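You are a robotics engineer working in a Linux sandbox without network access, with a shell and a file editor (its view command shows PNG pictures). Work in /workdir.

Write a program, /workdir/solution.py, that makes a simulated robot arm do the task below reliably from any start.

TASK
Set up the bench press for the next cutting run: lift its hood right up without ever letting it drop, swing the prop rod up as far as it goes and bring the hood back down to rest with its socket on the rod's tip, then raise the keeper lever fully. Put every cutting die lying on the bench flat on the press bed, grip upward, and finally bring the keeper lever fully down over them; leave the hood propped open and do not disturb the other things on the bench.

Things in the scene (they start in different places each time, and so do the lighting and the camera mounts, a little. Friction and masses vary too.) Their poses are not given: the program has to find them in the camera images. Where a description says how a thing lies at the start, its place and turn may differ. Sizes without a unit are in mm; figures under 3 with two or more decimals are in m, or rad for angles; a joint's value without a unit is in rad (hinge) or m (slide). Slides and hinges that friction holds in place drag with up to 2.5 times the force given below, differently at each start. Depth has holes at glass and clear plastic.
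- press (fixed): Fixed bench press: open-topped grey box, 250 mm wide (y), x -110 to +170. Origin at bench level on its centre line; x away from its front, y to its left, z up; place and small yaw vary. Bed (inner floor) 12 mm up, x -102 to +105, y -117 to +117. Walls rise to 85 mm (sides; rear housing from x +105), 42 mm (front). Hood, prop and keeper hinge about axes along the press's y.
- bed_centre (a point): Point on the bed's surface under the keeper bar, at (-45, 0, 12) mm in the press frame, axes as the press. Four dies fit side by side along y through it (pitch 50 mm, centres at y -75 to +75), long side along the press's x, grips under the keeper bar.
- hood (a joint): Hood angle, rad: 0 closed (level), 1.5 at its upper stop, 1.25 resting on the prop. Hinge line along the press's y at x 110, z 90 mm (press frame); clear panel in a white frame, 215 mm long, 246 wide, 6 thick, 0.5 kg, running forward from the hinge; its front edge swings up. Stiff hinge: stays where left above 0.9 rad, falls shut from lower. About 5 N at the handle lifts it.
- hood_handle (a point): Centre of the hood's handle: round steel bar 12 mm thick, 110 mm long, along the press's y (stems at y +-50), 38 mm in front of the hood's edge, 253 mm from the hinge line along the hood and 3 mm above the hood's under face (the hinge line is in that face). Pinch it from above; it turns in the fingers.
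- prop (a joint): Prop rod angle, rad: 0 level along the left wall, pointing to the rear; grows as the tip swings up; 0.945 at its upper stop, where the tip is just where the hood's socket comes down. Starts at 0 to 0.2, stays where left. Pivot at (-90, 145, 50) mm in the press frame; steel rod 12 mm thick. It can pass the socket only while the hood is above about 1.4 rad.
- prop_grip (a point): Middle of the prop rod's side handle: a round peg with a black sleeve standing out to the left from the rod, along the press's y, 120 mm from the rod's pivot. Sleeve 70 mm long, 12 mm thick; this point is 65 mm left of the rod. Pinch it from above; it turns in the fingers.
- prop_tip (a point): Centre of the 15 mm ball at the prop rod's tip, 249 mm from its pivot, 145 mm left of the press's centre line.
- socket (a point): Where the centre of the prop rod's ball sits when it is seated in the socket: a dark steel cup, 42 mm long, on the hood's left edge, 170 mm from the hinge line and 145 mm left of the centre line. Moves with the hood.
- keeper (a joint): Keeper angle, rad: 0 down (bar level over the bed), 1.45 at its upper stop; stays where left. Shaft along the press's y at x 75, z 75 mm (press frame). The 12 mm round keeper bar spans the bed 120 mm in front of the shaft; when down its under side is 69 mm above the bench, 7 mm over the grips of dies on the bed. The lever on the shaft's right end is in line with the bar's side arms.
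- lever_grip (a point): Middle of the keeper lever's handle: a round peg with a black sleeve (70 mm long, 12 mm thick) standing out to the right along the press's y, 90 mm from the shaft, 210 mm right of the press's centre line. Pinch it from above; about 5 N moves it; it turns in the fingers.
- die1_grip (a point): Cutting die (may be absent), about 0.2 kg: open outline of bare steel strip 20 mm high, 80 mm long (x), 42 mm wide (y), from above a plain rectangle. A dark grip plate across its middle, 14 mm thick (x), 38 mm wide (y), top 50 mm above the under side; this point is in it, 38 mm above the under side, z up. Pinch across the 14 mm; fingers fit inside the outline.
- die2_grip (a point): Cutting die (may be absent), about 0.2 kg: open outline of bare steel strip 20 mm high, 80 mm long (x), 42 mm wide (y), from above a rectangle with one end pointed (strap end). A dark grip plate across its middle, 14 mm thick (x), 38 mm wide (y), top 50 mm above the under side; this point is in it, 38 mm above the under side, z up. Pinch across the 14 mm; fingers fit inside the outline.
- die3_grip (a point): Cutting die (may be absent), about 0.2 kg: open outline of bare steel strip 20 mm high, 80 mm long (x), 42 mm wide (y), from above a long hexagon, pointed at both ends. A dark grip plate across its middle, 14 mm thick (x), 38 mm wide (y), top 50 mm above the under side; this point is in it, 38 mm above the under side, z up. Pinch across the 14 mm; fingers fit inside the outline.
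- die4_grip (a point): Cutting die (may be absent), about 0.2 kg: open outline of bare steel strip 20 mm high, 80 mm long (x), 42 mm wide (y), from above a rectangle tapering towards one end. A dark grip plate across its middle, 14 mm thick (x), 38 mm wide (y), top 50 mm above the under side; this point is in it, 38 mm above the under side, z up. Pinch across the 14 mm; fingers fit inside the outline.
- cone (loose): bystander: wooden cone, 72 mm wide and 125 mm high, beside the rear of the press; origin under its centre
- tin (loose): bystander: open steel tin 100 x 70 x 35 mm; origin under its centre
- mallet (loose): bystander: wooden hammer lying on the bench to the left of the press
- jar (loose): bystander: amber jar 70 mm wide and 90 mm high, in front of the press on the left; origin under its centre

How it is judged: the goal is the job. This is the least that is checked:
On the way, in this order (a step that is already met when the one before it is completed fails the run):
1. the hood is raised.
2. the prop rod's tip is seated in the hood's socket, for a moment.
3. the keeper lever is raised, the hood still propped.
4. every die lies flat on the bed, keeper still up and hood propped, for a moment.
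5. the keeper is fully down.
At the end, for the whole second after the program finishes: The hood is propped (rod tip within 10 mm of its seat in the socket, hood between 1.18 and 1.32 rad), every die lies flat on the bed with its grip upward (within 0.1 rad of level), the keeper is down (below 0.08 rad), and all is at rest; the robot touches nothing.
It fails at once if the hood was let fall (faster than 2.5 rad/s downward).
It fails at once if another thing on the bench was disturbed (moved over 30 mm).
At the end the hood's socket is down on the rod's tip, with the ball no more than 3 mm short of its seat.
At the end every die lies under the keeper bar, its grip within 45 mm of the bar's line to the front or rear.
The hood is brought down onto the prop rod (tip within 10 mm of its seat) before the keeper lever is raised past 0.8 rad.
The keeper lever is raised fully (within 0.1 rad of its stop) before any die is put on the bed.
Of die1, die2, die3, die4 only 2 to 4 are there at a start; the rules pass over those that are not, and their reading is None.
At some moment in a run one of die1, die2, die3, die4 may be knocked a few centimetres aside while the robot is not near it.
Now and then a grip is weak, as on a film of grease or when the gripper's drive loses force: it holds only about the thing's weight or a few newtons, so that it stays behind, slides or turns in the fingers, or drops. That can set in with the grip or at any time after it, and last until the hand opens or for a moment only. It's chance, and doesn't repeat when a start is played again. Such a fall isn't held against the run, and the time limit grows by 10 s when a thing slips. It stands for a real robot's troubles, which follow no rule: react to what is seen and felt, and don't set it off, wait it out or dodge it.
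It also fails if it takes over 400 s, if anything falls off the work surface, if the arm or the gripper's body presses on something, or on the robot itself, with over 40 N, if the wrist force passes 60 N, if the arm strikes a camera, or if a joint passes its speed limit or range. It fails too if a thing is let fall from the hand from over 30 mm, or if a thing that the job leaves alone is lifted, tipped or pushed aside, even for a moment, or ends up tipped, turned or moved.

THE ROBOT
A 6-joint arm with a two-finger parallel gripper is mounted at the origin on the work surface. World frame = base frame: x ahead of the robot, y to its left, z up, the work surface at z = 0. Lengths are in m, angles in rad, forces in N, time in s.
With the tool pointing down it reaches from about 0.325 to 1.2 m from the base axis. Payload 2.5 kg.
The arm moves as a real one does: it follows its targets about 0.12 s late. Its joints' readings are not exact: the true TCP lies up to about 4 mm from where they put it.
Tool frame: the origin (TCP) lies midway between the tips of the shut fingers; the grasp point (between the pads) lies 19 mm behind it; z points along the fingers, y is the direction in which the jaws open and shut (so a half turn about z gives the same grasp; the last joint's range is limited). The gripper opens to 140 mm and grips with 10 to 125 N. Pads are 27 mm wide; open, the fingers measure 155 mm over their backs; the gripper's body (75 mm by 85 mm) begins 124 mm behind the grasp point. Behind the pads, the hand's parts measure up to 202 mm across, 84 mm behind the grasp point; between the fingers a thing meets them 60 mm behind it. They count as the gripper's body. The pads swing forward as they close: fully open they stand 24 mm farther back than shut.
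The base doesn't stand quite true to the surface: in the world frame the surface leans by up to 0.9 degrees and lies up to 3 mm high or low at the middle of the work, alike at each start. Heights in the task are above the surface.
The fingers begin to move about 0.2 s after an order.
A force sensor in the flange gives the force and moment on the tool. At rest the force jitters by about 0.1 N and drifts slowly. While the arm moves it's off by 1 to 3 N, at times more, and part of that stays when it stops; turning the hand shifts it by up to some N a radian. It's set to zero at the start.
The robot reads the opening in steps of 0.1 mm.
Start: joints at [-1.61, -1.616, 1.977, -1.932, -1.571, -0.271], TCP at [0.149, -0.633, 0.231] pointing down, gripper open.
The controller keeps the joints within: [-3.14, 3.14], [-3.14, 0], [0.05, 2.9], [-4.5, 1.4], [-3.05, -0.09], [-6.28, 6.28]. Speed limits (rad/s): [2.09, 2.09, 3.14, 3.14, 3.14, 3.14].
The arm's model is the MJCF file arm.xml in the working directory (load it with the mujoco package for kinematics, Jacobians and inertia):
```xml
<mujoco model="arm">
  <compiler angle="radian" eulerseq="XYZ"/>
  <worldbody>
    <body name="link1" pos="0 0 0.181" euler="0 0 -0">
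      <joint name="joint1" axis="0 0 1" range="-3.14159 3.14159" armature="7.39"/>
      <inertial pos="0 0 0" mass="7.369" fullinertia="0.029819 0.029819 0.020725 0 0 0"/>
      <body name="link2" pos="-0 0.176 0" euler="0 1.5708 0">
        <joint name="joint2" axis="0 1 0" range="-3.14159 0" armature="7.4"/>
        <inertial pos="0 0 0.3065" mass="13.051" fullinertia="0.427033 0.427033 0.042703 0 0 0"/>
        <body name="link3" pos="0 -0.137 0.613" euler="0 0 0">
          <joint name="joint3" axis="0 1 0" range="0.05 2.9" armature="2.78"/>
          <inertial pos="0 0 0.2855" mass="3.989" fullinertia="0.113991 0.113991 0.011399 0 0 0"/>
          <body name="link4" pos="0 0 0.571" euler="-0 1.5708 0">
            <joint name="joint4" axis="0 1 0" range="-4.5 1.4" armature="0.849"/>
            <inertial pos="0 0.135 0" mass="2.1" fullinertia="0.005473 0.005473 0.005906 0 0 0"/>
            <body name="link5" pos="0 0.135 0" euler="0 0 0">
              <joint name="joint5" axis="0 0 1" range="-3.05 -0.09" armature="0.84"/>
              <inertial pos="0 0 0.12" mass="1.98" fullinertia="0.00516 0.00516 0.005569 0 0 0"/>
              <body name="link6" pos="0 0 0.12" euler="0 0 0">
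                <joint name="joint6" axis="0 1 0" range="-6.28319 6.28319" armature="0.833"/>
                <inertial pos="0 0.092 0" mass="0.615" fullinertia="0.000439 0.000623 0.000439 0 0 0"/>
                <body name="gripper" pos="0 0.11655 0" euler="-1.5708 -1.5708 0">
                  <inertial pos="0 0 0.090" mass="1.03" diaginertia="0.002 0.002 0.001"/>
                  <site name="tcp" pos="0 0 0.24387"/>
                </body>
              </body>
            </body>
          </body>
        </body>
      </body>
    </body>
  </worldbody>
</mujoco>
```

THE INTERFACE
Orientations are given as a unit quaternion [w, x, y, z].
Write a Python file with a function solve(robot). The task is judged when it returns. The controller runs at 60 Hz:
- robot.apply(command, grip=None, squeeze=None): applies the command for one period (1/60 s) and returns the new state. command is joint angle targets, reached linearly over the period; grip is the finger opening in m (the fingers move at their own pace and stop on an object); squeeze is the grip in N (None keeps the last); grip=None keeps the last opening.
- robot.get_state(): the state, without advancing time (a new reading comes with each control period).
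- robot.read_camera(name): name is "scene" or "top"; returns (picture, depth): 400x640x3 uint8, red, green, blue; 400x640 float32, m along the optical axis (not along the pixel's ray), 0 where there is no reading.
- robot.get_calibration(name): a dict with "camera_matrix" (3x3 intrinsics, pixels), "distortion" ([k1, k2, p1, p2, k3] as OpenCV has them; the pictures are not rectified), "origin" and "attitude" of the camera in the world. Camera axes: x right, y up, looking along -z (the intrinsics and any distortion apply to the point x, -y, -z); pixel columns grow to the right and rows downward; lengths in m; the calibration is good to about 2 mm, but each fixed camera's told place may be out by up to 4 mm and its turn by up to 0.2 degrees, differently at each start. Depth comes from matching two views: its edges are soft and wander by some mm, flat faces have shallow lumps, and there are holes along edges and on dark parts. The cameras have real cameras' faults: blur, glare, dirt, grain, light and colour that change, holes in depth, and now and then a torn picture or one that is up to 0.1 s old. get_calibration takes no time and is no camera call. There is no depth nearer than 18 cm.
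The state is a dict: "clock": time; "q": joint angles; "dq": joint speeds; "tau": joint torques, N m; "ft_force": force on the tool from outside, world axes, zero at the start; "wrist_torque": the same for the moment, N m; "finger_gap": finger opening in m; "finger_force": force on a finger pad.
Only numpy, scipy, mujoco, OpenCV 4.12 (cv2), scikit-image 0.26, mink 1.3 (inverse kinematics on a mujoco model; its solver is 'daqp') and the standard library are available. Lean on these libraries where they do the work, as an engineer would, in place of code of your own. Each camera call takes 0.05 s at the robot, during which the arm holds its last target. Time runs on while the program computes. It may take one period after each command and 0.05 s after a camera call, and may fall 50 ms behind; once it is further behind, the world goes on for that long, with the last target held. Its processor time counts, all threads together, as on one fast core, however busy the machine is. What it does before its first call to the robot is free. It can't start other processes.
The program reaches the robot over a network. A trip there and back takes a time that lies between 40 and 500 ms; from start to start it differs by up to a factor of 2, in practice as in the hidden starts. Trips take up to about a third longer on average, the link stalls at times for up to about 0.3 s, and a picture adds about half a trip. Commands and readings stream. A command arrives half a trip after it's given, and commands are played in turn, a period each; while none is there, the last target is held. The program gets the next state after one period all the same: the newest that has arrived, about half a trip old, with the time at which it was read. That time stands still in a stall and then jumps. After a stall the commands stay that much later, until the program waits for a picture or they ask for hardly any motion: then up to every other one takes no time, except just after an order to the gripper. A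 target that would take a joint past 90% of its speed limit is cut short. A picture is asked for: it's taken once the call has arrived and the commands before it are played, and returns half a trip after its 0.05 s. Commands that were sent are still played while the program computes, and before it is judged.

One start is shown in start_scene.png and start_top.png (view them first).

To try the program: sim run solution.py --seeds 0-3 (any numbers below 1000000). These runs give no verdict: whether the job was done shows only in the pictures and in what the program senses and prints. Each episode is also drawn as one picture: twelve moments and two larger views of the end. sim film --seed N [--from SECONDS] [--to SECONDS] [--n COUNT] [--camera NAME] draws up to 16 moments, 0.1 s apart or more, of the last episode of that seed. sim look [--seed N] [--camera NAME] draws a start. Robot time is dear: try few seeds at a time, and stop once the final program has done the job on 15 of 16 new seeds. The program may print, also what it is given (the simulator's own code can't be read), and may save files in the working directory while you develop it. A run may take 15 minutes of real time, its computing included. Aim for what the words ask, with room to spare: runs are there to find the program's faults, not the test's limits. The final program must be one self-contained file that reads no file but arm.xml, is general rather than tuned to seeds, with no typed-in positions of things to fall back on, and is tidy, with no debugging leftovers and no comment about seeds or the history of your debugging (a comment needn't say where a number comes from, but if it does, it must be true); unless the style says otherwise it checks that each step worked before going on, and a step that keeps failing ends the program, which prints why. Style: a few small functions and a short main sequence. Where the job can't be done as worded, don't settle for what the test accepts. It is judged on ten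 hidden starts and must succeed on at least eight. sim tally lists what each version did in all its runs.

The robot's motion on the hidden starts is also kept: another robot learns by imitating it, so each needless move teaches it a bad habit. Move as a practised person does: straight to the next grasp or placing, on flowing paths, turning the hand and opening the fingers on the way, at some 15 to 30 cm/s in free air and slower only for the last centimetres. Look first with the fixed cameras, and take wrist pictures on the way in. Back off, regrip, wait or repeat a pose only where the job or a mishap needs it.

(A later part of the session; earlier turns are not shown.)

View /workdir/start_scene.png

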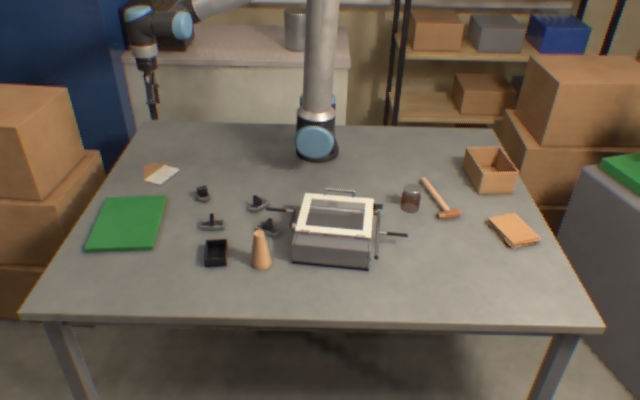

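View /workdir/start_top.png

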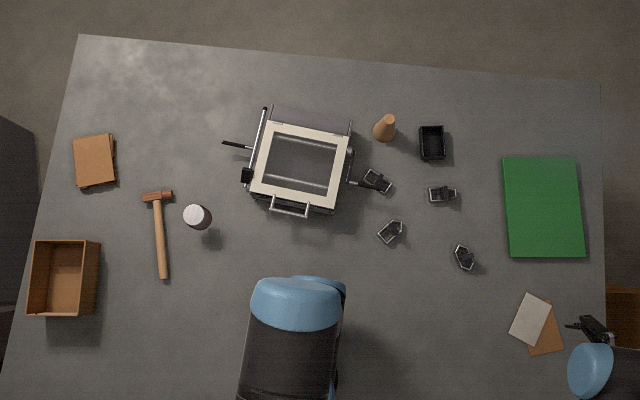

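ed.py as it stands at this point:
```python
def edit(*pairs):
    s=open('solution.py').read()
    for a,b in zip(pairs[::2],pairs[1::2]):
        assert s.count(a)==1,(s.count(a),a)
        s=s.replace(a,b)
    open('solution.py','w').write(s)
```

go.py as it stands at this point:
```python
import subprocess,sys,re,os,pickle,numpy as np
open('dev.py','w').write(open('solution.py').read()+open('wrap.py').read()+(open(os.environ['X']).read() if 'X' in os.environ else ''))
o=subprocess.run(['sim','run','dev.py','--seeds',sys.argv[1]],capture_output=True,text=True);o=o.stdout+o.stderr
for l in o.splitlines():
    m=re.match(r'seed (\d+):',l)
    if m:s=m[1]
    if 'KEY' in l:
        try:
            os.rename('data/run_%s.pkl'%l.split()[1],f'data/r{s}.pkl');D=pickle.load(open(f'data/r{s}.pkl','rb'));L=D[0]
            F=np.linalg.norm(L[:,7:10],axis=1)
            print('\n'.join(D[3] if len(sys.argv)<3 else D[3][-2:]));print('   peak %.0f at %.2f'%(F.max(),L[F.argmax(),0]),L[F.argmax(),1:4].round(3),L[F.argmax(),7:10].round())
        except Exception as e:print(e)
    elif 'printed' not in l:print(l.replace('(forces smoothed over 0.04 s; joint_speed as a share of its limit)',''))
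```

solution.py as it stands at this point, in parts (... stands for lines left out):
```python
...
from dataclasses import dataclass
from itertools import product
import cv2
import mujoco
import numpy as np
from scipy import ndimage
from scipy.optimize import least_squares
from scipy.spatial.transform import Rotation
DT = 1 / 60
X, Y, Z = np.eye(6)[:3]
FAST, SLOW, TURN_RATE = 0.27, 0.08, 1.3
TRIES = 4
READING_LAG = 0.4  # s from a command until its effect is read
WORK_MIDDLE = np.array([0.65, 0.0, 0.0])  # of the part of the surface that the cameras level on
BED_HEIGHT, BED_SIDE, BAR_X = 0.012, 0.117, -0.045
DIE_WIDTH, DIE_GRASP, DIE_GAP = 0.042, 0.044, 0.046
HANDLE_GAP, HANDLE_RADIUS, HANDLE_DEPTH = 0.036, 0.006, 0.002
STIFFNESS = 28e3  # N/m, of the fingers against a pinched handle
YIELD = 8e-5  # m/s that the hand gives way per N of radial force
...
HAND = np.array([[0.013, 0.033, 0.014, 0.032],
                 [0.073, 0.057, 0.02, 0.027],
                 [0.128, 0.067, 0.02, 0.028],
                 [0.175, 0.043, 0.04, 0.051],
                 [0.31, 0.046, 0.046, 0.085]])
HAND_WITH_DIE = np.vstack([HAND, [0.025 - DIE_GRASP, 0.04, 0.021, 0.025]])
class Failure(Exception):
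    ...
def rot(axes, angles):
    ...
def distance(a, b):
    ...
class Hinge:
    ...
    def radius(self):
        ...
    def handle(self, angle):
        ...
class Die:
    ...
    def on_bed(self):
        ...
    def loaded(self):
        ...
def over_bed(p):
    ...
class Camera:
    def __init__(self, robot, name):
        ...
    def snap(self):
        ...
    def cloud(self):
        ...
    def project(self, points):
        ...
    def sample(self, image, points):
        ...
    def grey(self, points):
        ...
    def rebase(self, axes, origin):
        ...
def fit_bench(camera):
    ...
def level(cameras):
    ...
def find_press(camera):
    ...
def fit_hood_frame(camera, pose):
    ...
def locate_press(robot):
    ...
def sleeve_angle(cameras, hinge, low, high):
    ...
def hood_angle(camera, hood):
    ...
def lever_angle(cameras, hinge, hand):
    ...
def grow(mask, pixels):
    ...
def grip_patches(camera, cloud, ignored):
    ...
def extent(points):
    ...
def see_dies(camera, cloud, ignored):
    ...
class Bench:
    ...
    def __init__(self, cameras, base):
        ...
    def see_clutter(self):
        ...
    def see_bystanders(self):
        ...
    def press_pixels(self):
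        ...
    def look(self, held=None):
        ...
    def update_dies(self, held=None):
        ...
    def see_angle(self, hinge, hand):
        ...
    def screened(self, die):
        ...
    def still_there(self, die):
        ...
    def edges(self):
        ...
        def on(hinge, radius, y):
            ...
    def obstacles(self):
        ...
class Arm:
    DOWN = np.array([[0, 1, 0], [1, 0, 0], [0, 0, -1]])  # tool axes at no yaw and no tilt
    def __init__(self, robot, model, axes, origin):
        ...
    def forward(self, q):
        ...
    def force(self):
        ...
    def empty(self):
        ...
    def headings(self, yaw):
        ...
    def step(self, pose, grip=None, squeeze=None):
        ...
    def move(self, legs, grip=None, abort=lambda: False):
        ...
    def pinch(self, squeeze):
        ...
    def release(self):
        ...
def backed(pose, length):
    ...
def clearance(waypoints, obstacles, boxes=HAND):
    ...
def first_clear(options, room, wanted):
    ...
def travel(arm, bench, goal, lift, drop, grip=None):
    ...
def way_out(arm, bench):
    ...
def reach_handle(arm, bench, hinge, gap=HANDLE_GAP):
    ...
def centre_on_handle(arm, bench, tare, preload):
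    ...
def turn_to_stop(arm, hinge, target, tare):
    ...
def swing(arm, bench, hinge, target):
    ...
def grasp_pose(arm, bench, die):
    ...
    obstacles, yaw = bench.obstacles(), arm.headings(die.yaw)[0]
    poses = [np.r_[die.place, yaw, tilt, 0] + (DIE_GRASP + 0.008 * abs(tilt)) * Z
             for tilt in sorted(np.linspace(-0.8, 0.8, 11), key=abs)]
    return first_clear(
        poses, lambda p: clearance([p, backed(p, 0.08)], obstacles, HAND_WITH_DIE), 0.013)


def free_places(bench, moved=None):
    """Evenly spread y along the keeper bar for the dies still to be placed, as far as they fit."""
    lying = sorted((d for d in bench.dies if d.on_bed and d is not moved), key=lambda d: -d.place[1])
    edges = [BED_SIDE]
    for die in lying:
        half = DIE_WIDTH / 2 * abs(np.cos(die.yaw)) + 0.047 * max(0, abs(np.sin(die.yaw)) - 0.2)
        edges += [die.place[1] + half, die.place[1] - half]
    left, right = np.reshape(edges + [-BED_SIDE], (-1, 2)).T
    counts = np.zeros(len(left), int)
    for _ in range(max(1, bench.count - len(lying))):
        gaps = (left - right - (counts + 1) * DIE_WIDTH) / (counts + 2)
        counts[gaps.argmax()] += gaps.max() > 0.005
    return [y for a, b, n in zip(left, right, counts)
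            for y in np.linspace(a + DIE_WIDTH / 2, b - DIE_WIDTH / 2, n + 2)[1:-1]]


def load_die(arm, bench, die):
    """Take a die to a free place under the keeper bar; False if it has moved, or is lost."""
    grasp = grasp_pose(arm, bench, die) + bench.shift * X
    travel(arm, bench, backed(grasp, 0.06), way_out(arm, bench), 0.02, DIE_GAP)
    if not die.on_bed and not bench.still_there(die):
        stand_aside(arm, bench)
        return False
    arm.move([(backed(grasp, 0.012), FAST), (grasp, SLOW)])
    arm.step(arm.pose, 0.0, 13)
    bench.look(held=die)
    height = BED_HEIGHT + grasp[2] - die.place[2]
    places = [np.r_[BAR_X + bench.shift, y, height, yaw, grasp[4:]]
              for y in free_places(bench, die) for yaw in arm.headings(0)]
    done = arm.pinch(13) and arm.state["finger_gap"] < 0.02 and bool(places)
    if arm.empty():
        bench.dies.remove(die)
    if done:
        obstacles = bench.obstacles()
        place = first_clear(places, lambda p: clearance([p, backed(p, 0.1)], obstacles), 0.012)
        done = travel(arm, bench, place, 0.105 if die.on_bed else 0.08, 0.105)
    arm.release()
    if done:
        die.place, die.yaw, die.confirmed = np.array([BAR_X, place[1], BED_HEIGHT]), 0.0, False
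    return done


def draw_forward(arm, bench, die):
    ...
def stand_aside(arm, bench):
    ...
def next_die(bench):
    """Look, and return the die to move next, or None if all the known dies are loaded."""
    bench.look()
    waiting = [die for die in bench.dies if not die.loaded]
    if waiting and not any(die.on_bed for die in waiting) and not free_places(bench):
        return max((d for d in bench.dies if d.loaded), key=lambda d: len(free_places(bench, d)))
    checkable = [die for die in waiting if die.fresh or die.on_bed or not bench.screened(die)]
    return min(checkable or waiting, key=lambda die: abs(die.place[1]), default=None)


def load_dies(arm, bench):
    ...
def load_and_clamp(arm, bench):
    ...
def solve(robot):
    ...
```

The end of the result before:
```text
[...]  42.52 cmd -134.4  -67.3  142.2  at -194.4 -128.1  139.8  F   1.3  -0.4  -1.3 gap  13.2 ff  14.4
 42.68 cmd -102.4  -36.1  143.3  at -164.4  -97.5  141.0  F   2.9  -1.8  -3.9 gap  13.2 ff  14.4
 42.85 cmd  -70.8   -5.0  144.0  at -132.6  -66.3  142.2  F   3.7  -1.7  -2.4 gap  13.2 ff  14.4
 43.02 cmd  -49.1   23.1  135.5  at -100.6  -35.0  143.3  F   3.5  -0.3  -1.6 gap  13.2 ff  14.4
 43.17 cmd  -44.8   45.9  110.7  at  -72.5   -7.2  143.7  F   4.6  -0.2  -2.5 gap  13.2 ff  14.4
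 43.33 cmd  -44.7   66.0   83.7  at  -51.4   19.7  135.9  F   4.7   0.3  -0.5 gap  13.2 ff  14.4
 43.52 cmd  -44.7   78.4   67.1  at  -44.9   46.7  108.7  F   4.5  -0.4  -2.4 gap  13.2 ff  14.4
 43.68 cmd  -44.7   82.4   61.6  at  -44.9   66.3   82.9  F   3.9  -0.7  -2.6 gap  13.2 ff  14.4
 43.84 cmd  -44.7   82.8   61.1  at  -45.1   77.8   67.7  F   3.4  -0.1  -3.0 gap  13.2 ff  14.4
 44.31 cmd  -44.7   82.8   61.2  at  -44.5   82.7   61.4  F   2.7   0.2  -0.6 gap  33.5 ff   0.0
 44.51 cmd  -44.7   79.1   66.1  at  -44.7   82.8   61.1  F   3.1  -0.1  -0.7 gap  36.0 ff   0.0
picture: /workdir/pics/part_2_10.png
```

```bash
cd /workdir; python - <<'E'
from ed import edit
edit("height = BED_HEIGHT + grasp[2] - die.place[2]","height = BED_HEIGHT + 0.001 + grasp[2] - die.place[2]")
E
cat > fin.py <<'E'
import subprocess,sys,re,cv2,numpy as np
o=subprocess.run(['sim','run','solution.py','--seeds',sys.argv[1]],capture_output=True,text=True).stdout
print('\n'.join(l.replace('(forces smoothed over 0.04 s; joint_speed as a share of its limit)','') for l in o.splitlines() if 'printed' not in l))
T=[]
for s,f in re.findall(r'seed (\d+) drawn, picture: (\S+)',o):
    t=cv2.imread(f)[780:1010,130:520];t=cv2.resize(cv2.normalize(t,None,0,255,cv2.NORM_MINMAX),None,fx=2.3,fy=2.3,interpolation=cv2.INTER_CUBIC);cv2.putText(t,s,(5,25),0,.8,(0,255,255),2);T.append(t)
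cv2.imwrite('pics/end.png',np.vstack([np.hstack(T[i:i+2]) for i in range(0,len(T)-1,2)]))
E
python fin.py 100-105
```

View /workdir/pics/end.png

```text
seed 100: ran (68.07 s, 0.17 s of it while the program computed)
  peaks : {'wrist_N': 26.91, 'joint_speed': 0.36}
    The press is set up with 3 dies.
seed 101: ran (86.99 s, 0.23 s of it while the program computed)
  peaks : {'wrist_N': 28.0, 'joint_speed': 0.32}
    A die moved or slipped; trying again.
    A die moved or slipped; trying again.
    The press is set up with 4 dies.
seed 102: ran (68.03 s, 0.23 s of it while the program computed)
  peaks : {'wrist_N': 27.01, 'joint_speed': 0.46}
    The press is set up with 3 dies.
seed 103: ran (81.02 s, 0.26 s of it while the program computed)
  peaks : {'wrist_N': 35.82, 'joint_speed': 0.41}
    The press is set up with 4 dies.
seed 104: ran (67.55 s, 0.23 s of it while the program computed)
  peaks : {'wrist_N': 31.91, 'joint_speed': 0.37}
    A die moved or slipped; trying again.
    A die moved or slipped; trying again.
    The press is set up with 2 dies.
seed 105: ran (63.35 s, 0.22 s of it while the program computed)
  peaks : {'wrist_N': 30.98, 'joint_speed': 0.37}
    A die moved or slipped; trying again.
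    The press is set up with 2 dies.
seed 100 drawn, picture: /workdir/pics/film_59_100.png
seed 101 drawn, picture: /workdir/pics/film_59_101.png
seed 102 drawn, picture: /workdir/pics/film_59_102.png
seed 103 drawn, picture: /workdir/pics/film_59_103.png
seed 104 drawn, picture: /workdir/pics/film_59_104.png
seed 105 drawn, picture: /workdir/pics/film_59_105.png
6 run
```

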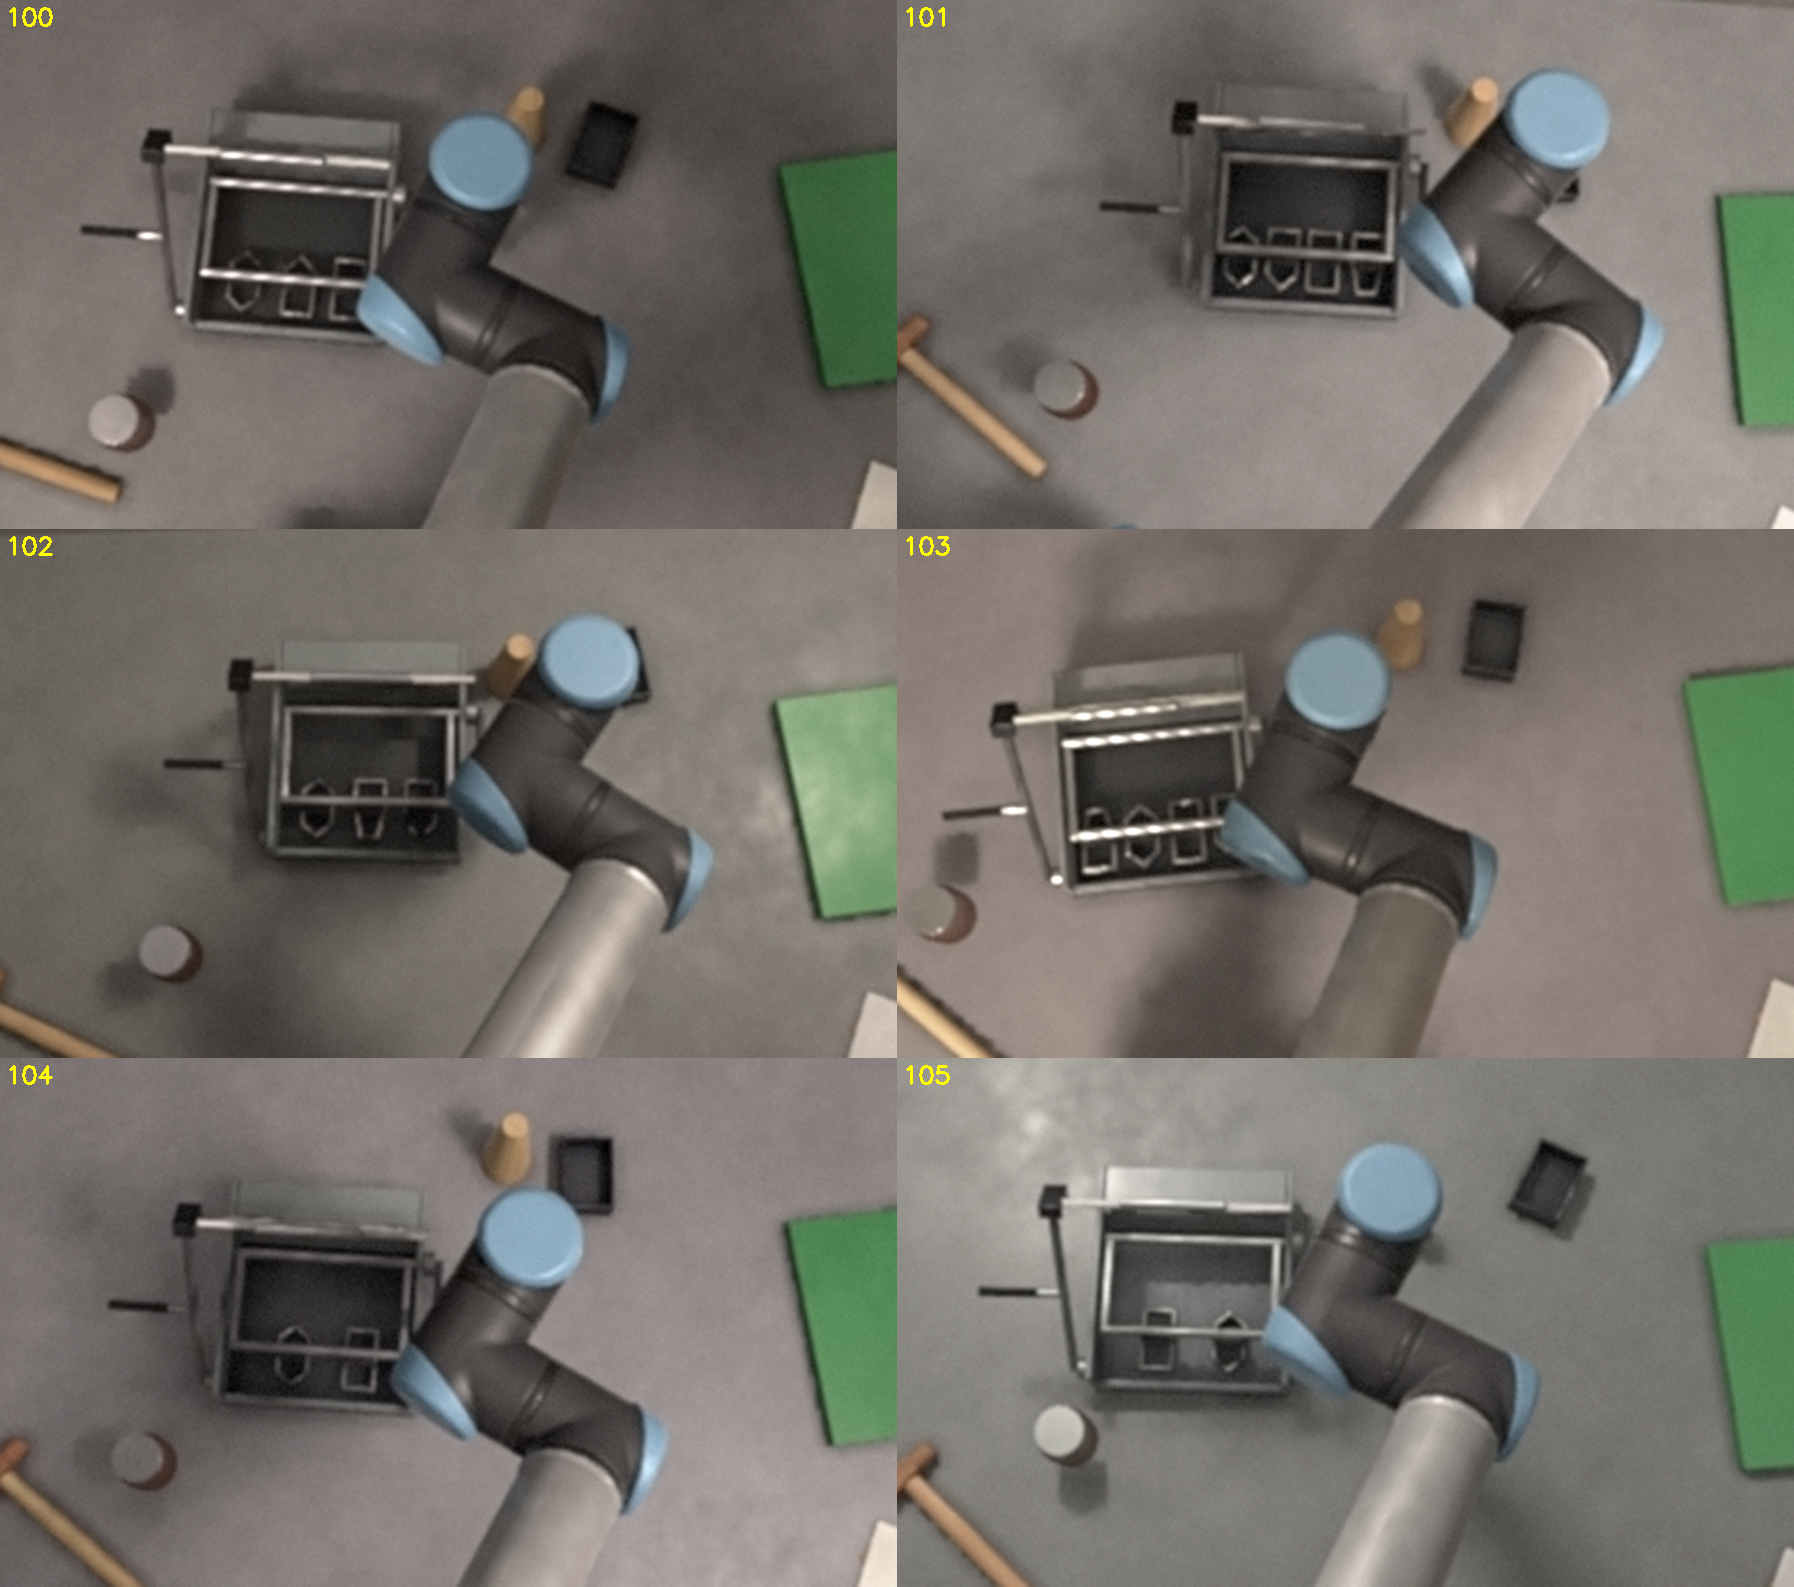

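```bash
cd /workdir; python fin.py 106-111; cp pics/end.png pics/end1.png; python fin.py 112-115; python - <<'E'
import cv2,glob,numpy as np
T=[cv2.resize(cv2.imread(glob.glob(f'pics/film_*_{s}.png')[0])[810:1010,690:1070],None,fx=1.3,fy=1.3) for s in range(100,116)]
cv2.imwrite('pics/b.png',np.vstack([np.hstack(T[i:i+4]) for i in range(0,16,4)]))
E
```

View /workdir/pics/end1.png

View /workdir/pics/end.png

View /workdir/pics/b.png

```text
seed 106: ran (63.84 s, 0.22 s of it while the program computed)
  peaks : {'wrist_N': 30.3, 'joint_speed': 0.32}
    The press is set up with 2 dies.
seed 107: ran (91.62 s, 0.23 s of it while the program computed)
  peaks : {'wrist_N': 27.46, 'joint_speed': 0.43}
    A die moved or slipped; trying again.
    A die moved or slipped; trying again.
    The press is set up with 4 dies.
seed 108: ran (81.09 s, 0.23 s of it while the program computed)
  peaks : {'wrist_N': 32.33, 'joint_speed': 0.5}
    A die moved or slipped; trying again.
    The press is set up with 4 dies.
seed 109: ran (63.84 s, 0.23 s of it while the program computed)
  peaks : {'wrist_N': 33.54, 'joint_speed': 0.45}
    The press is set up with 2 dies.
seed 110: ran (78.54 s, 0.24 s of it while the program computed)
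  peaks : {'wrist_N': 33.44, 'joint_speed': 0.48}
    The press is set up with 3 dies.
seed 111: ran (129.84 s, 0.28 s of it while the program computed)
  peaks : {'wrist_N': 36.22, 'joint_speed': 0.38}
    Stopped: not every die could be put on the bed.
seed 106 drawn, picture: /workdir/pics/film_65_106.png
seed 107 drawn, picture: /workdir/pics/film_65_107.png
seed 108 drawn, picture: /workdir/pics/film_65_108.png
seed 109 drawn, picture: /workdir/pics/film_65_109.png
seed 110 drawn, picture: /workdir/pics/film_65_110.png
seed 111 drawn, picture: /workdir/pics/film_65_111.png
6 run
seed 112: ran (71.09 s, 0.23 s of it while the program computed)
  peaks : {'wrist_N': 22.64, 'joint_speed': 0.39}
    A die moved or slipped; trying again.
    The press is set up with 3 dies.
seed 113: ran (59.11 s, 0.2 s of it while the program computed)
  peaks : {'wrist_N': 29.72, 'joint_speed': 0.33}
    The press is set up with 2 dies.
seed 114: ran (62.55 s, 0.23 s of it while the program computed)
  peaks : {'wrist_N': 28.84, 'joint_speed': 0.39}
    The press is set up with 2 dies.
seed 115: ran (69.13 s, 0.27 s of it while the program computed)
  peaks : {'wrist_N': 29.85, 'joint_speed': 0.38}
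    The press is set up with 3 dies.
seed 112 drawn, picture: /workdir/pics/film_69_112.png
seed 113 drawn, picture: /workdir/pics/film_69_113.png
seed 114 drawn, picture: /workdir/pics/film_69_114.png
seed 115 drawn, picture: /workdir/pics/film_69_115.png
4 run
```

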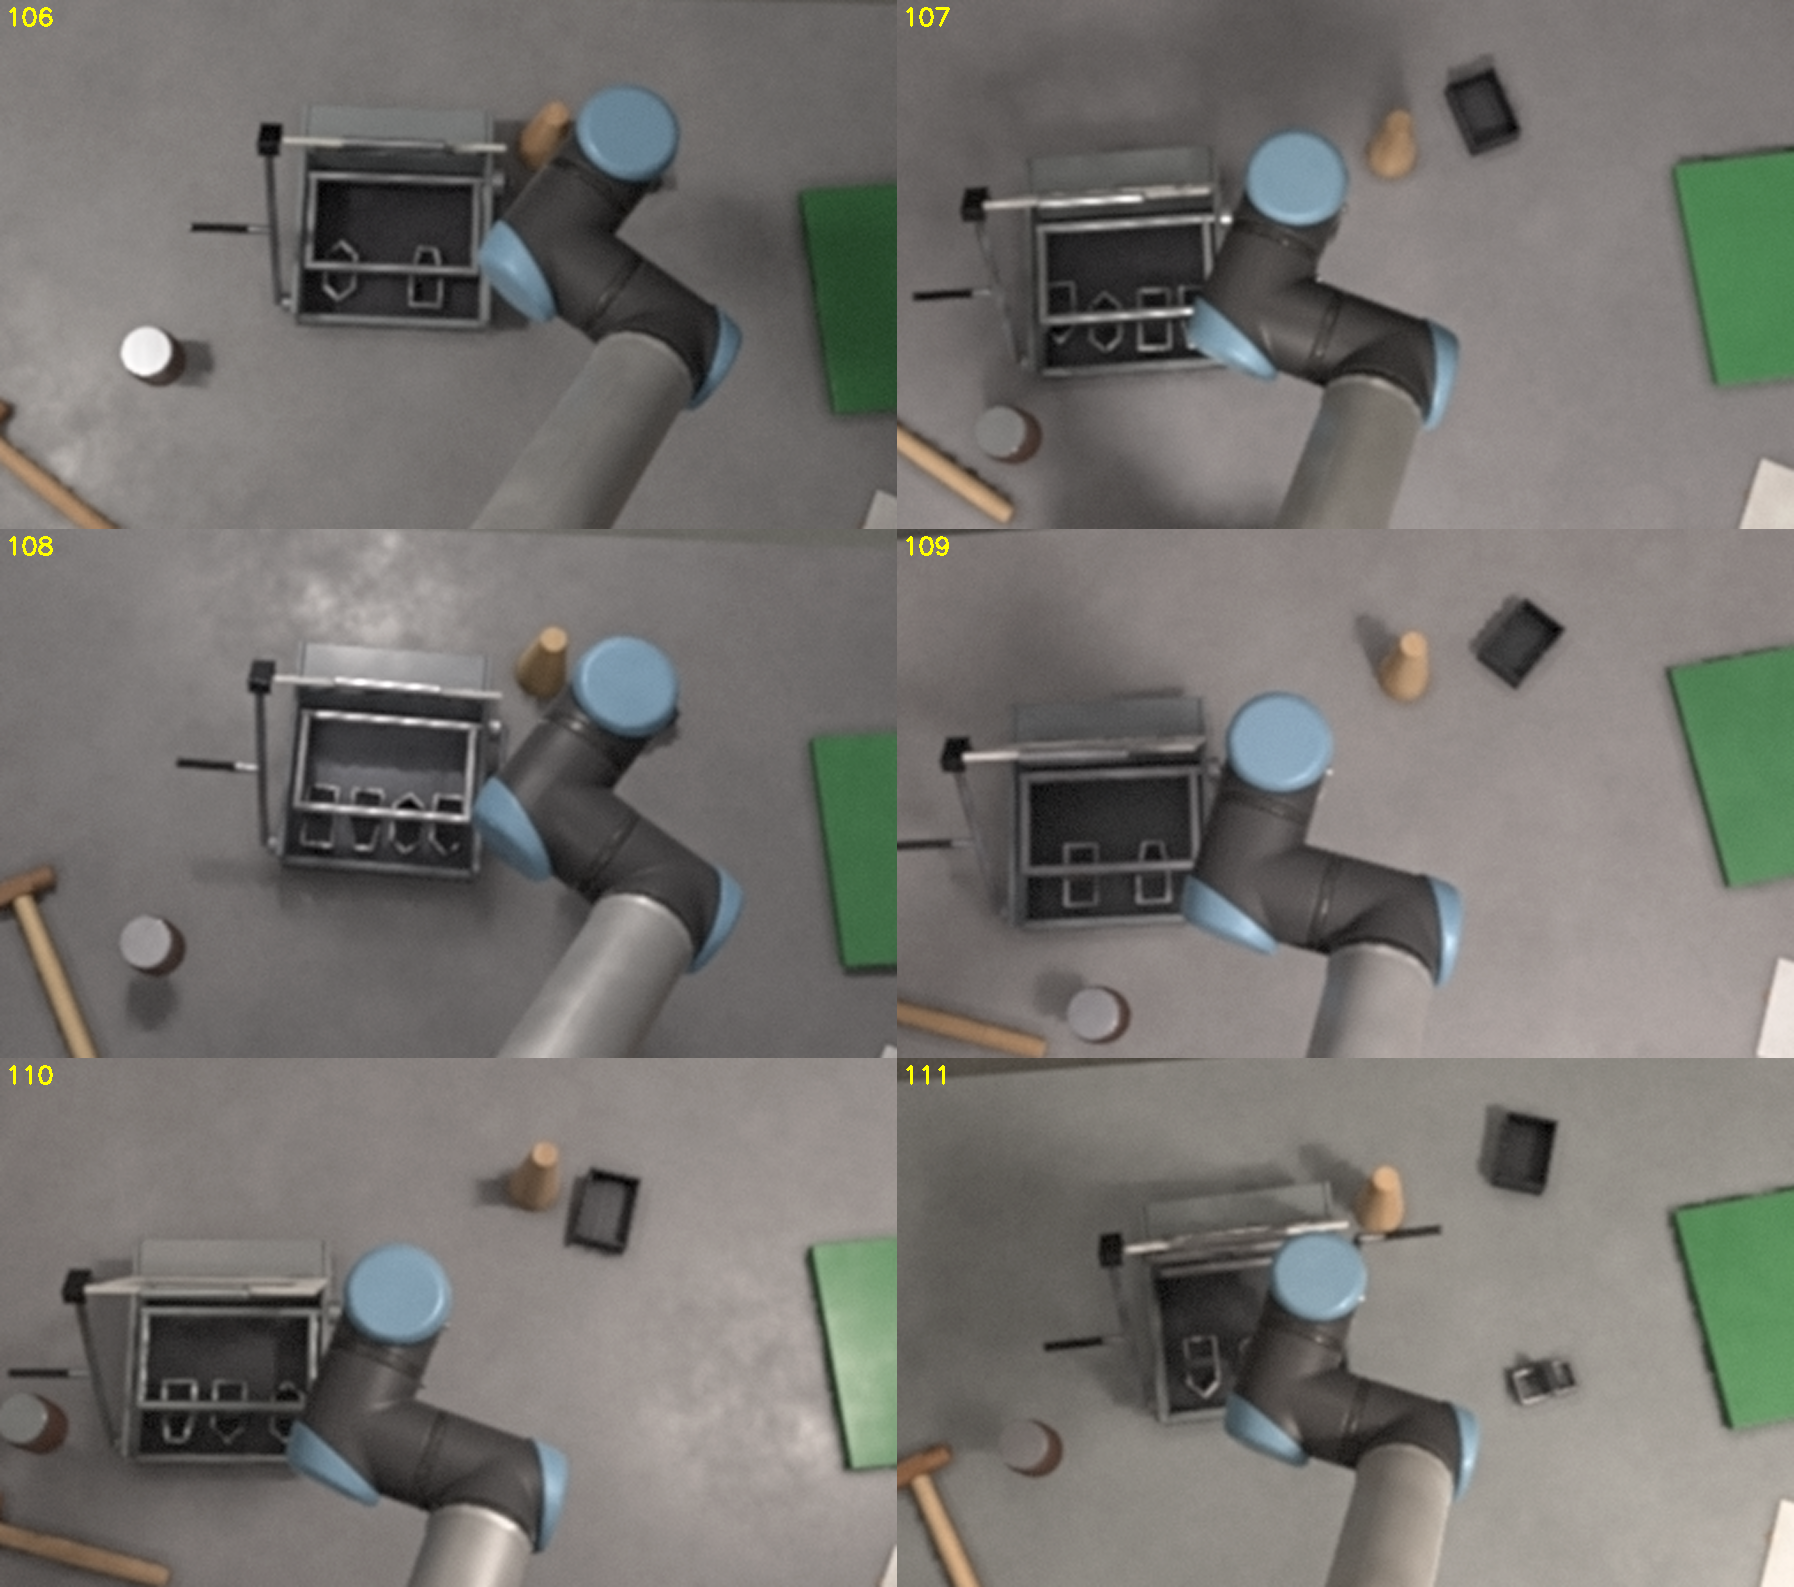

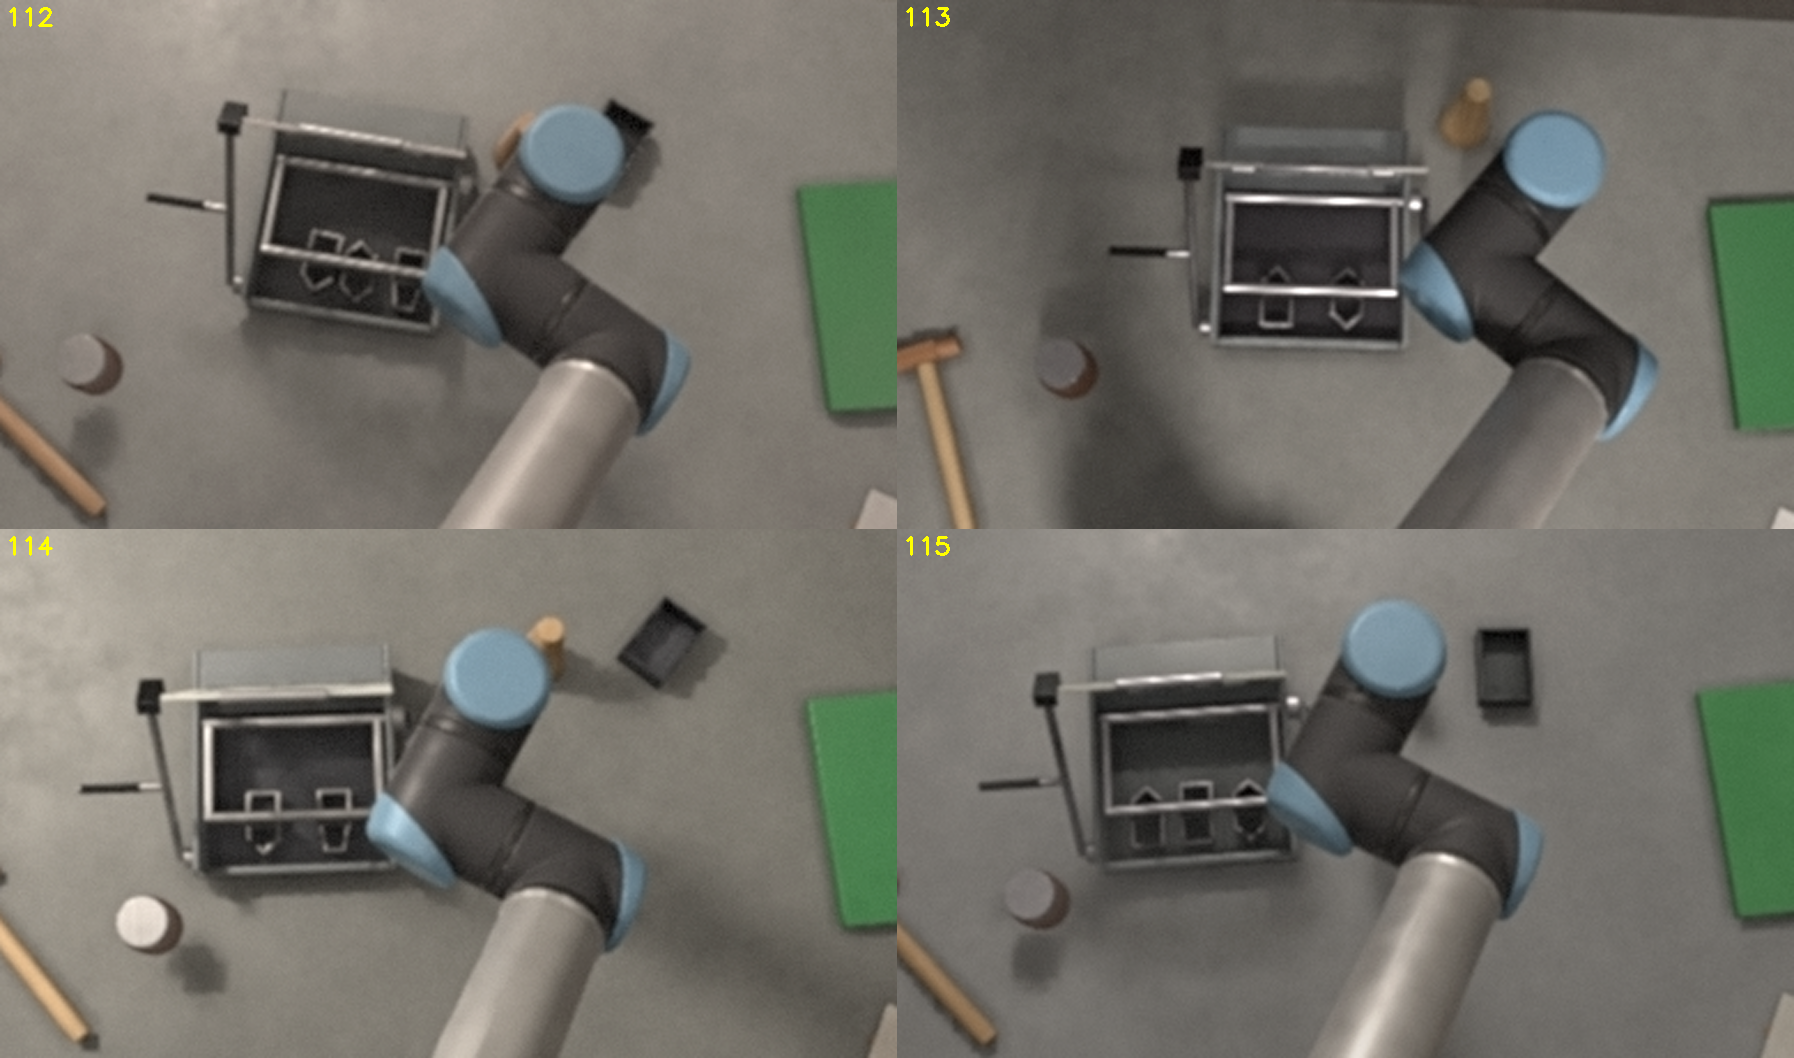

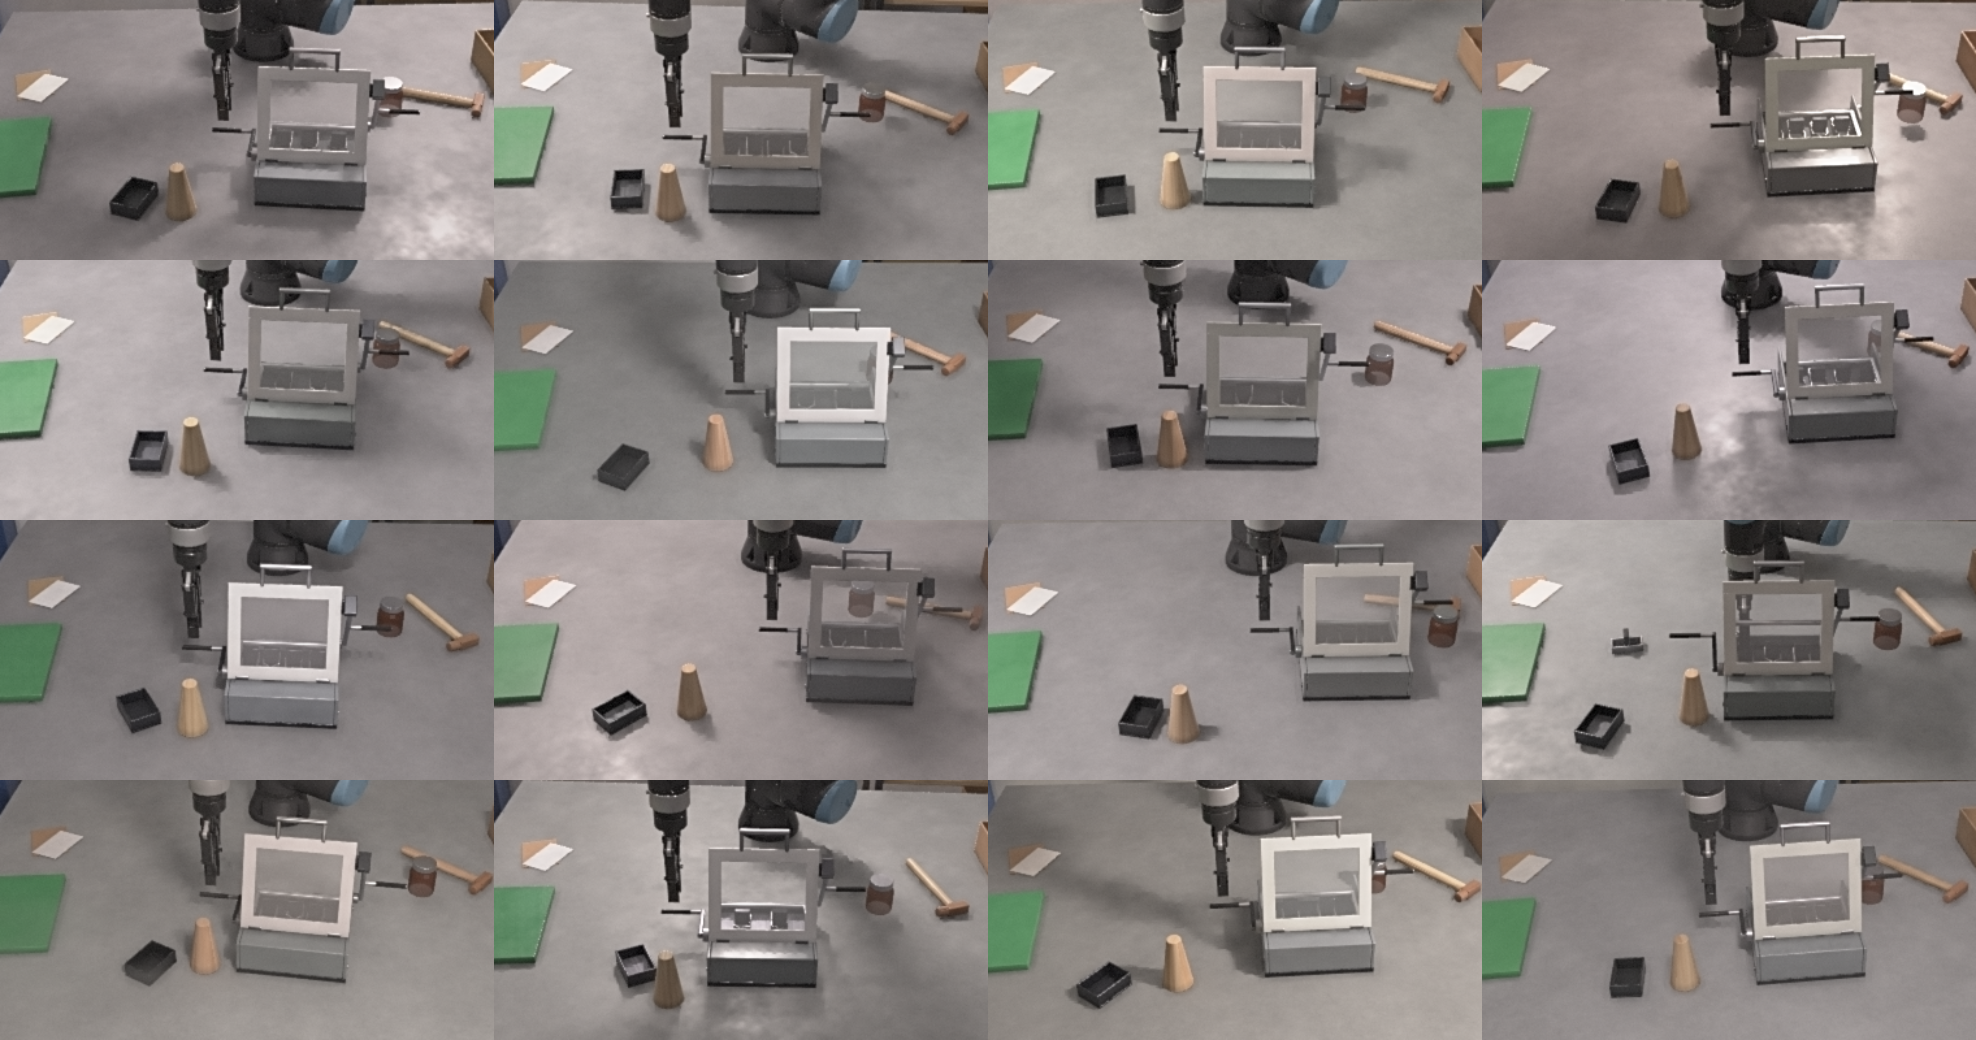

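```bash
cd /workdir; cp solution.py data/solution_16.py; cat > t7.py <<'E'
from solution import *
from collections import Counter
class B:
    def look(s):pass
rng=np.random.default_rng(0);R=Counter()
for t in range(3000):
    b=B();b.count=4;b.dies=[Die(np.array([0,-.3-.1*i,0]),0.) for i in range(4)];k=rng.integers(1,4);n=0
    while n<16 and (d:=next_die(b)):
        if n==k:
            L=[e for e in b.dies if e.on_bed];e=L[rng.integers(len(L))];y=e.place[1]
            e.place[1]=np.clip(y+rng.uniform(-.07,.07),max([o.place[1]+.042 for o in L if o.place[1]<y]+[-.096]),min([o.place[1]-.042 for o in L if o.place[1]>y]+[.096]))
        p=free_places(b,d);n+=1
        if p:d.place=np.array([BAR_X,p[0]+rng.normal(-.001,.0025),BED_HEIGHT])
    R[n]+=1
print('moves needed:',sorted(R.items()))
E
python t7.py; python - <<'E'
from ed import edit
s=open('solution.py').read()
def between(a,b): return s[s.index(a):s.index(b)]
edit(between("def free_places(","def load_die("),'''def free_stretches(bench, moved=None):
    """The dies on the bed from left to right, and the y ends of the stretches around them."""
    lying = sorted((d for d in bench.dies if d.on_bed and d is not moved), key=lambda d: -d.place[1])
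    edges = [BED_SIDE]
    for die in lying:
        half = DIE_WIDTH / 2 * abs(np.cos(die.yaw)) + 0.047 * max(0, abs(np.sin(die.yaw)) - 0.2)
        edges += [die.place[1] + half, die.place[1] - half]
    return lying, *np.reshape(edges + [-BED_SIDE], (-1, 2)).T


def free_places(bench, moved=None):
    """The y for the dies still to be placed: evenly spread, or packed left if not all of them fit."""
    lying, left, right = free_stretches(bench, moved)
    counts, needed = np.zeros(len(left), int), max(1, bench.count - len(lying))
    for _ in range(needed):
        gaps = (left - right - (counts + 1) * DIE_WIDTH) / (counts + 2)
        counts[gaps.argmax()] += gaps.max() > 0.005
    if counts.sum() < needed:
        right = np.maximum(right, left - counts * DIE_WIDTH - (counts + 1) * 0.01)
    return [y for a, b, n in zip(left, right, counts)
            for y in np.linspace(a + DIE_WIDTH / 2, b - DIE_WIDTH / 2, n + 2)[1:-1]]


def die_in_the_way(bench):
    """The die on the bed to shift so that the remaining ones fit, or None if they fit already."""
    lying, left, right = free_stretches(bench)
    if len(lying) + len(free_places(bench)) >= bench.count:
        return None
    loose = dict(zip(lying, left - right > 0.016))
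    return max(lying, key=lambda die: (len(free_places(bench, die)), loose[die]), default=None)


''',
between("    if waiting and not any(die.on_bed","    checkable ="),'''    if waiting and not any(die.on_bed for die in waiting) and (blocker := die_in_the_way(bench)):
        return blocker
''')
E
python t7.py
```

```text
moves needed: [(4, 2805), (5, 94), (6, 71), (7, 16), (8, 3), (9, 2), (10, 1), (11, 2), (13, 2), (16, 4)]
moves needed: [(4, 2786), (5, 75), (6, 122), (7, 11), (8, 5), (10, 1)]
```

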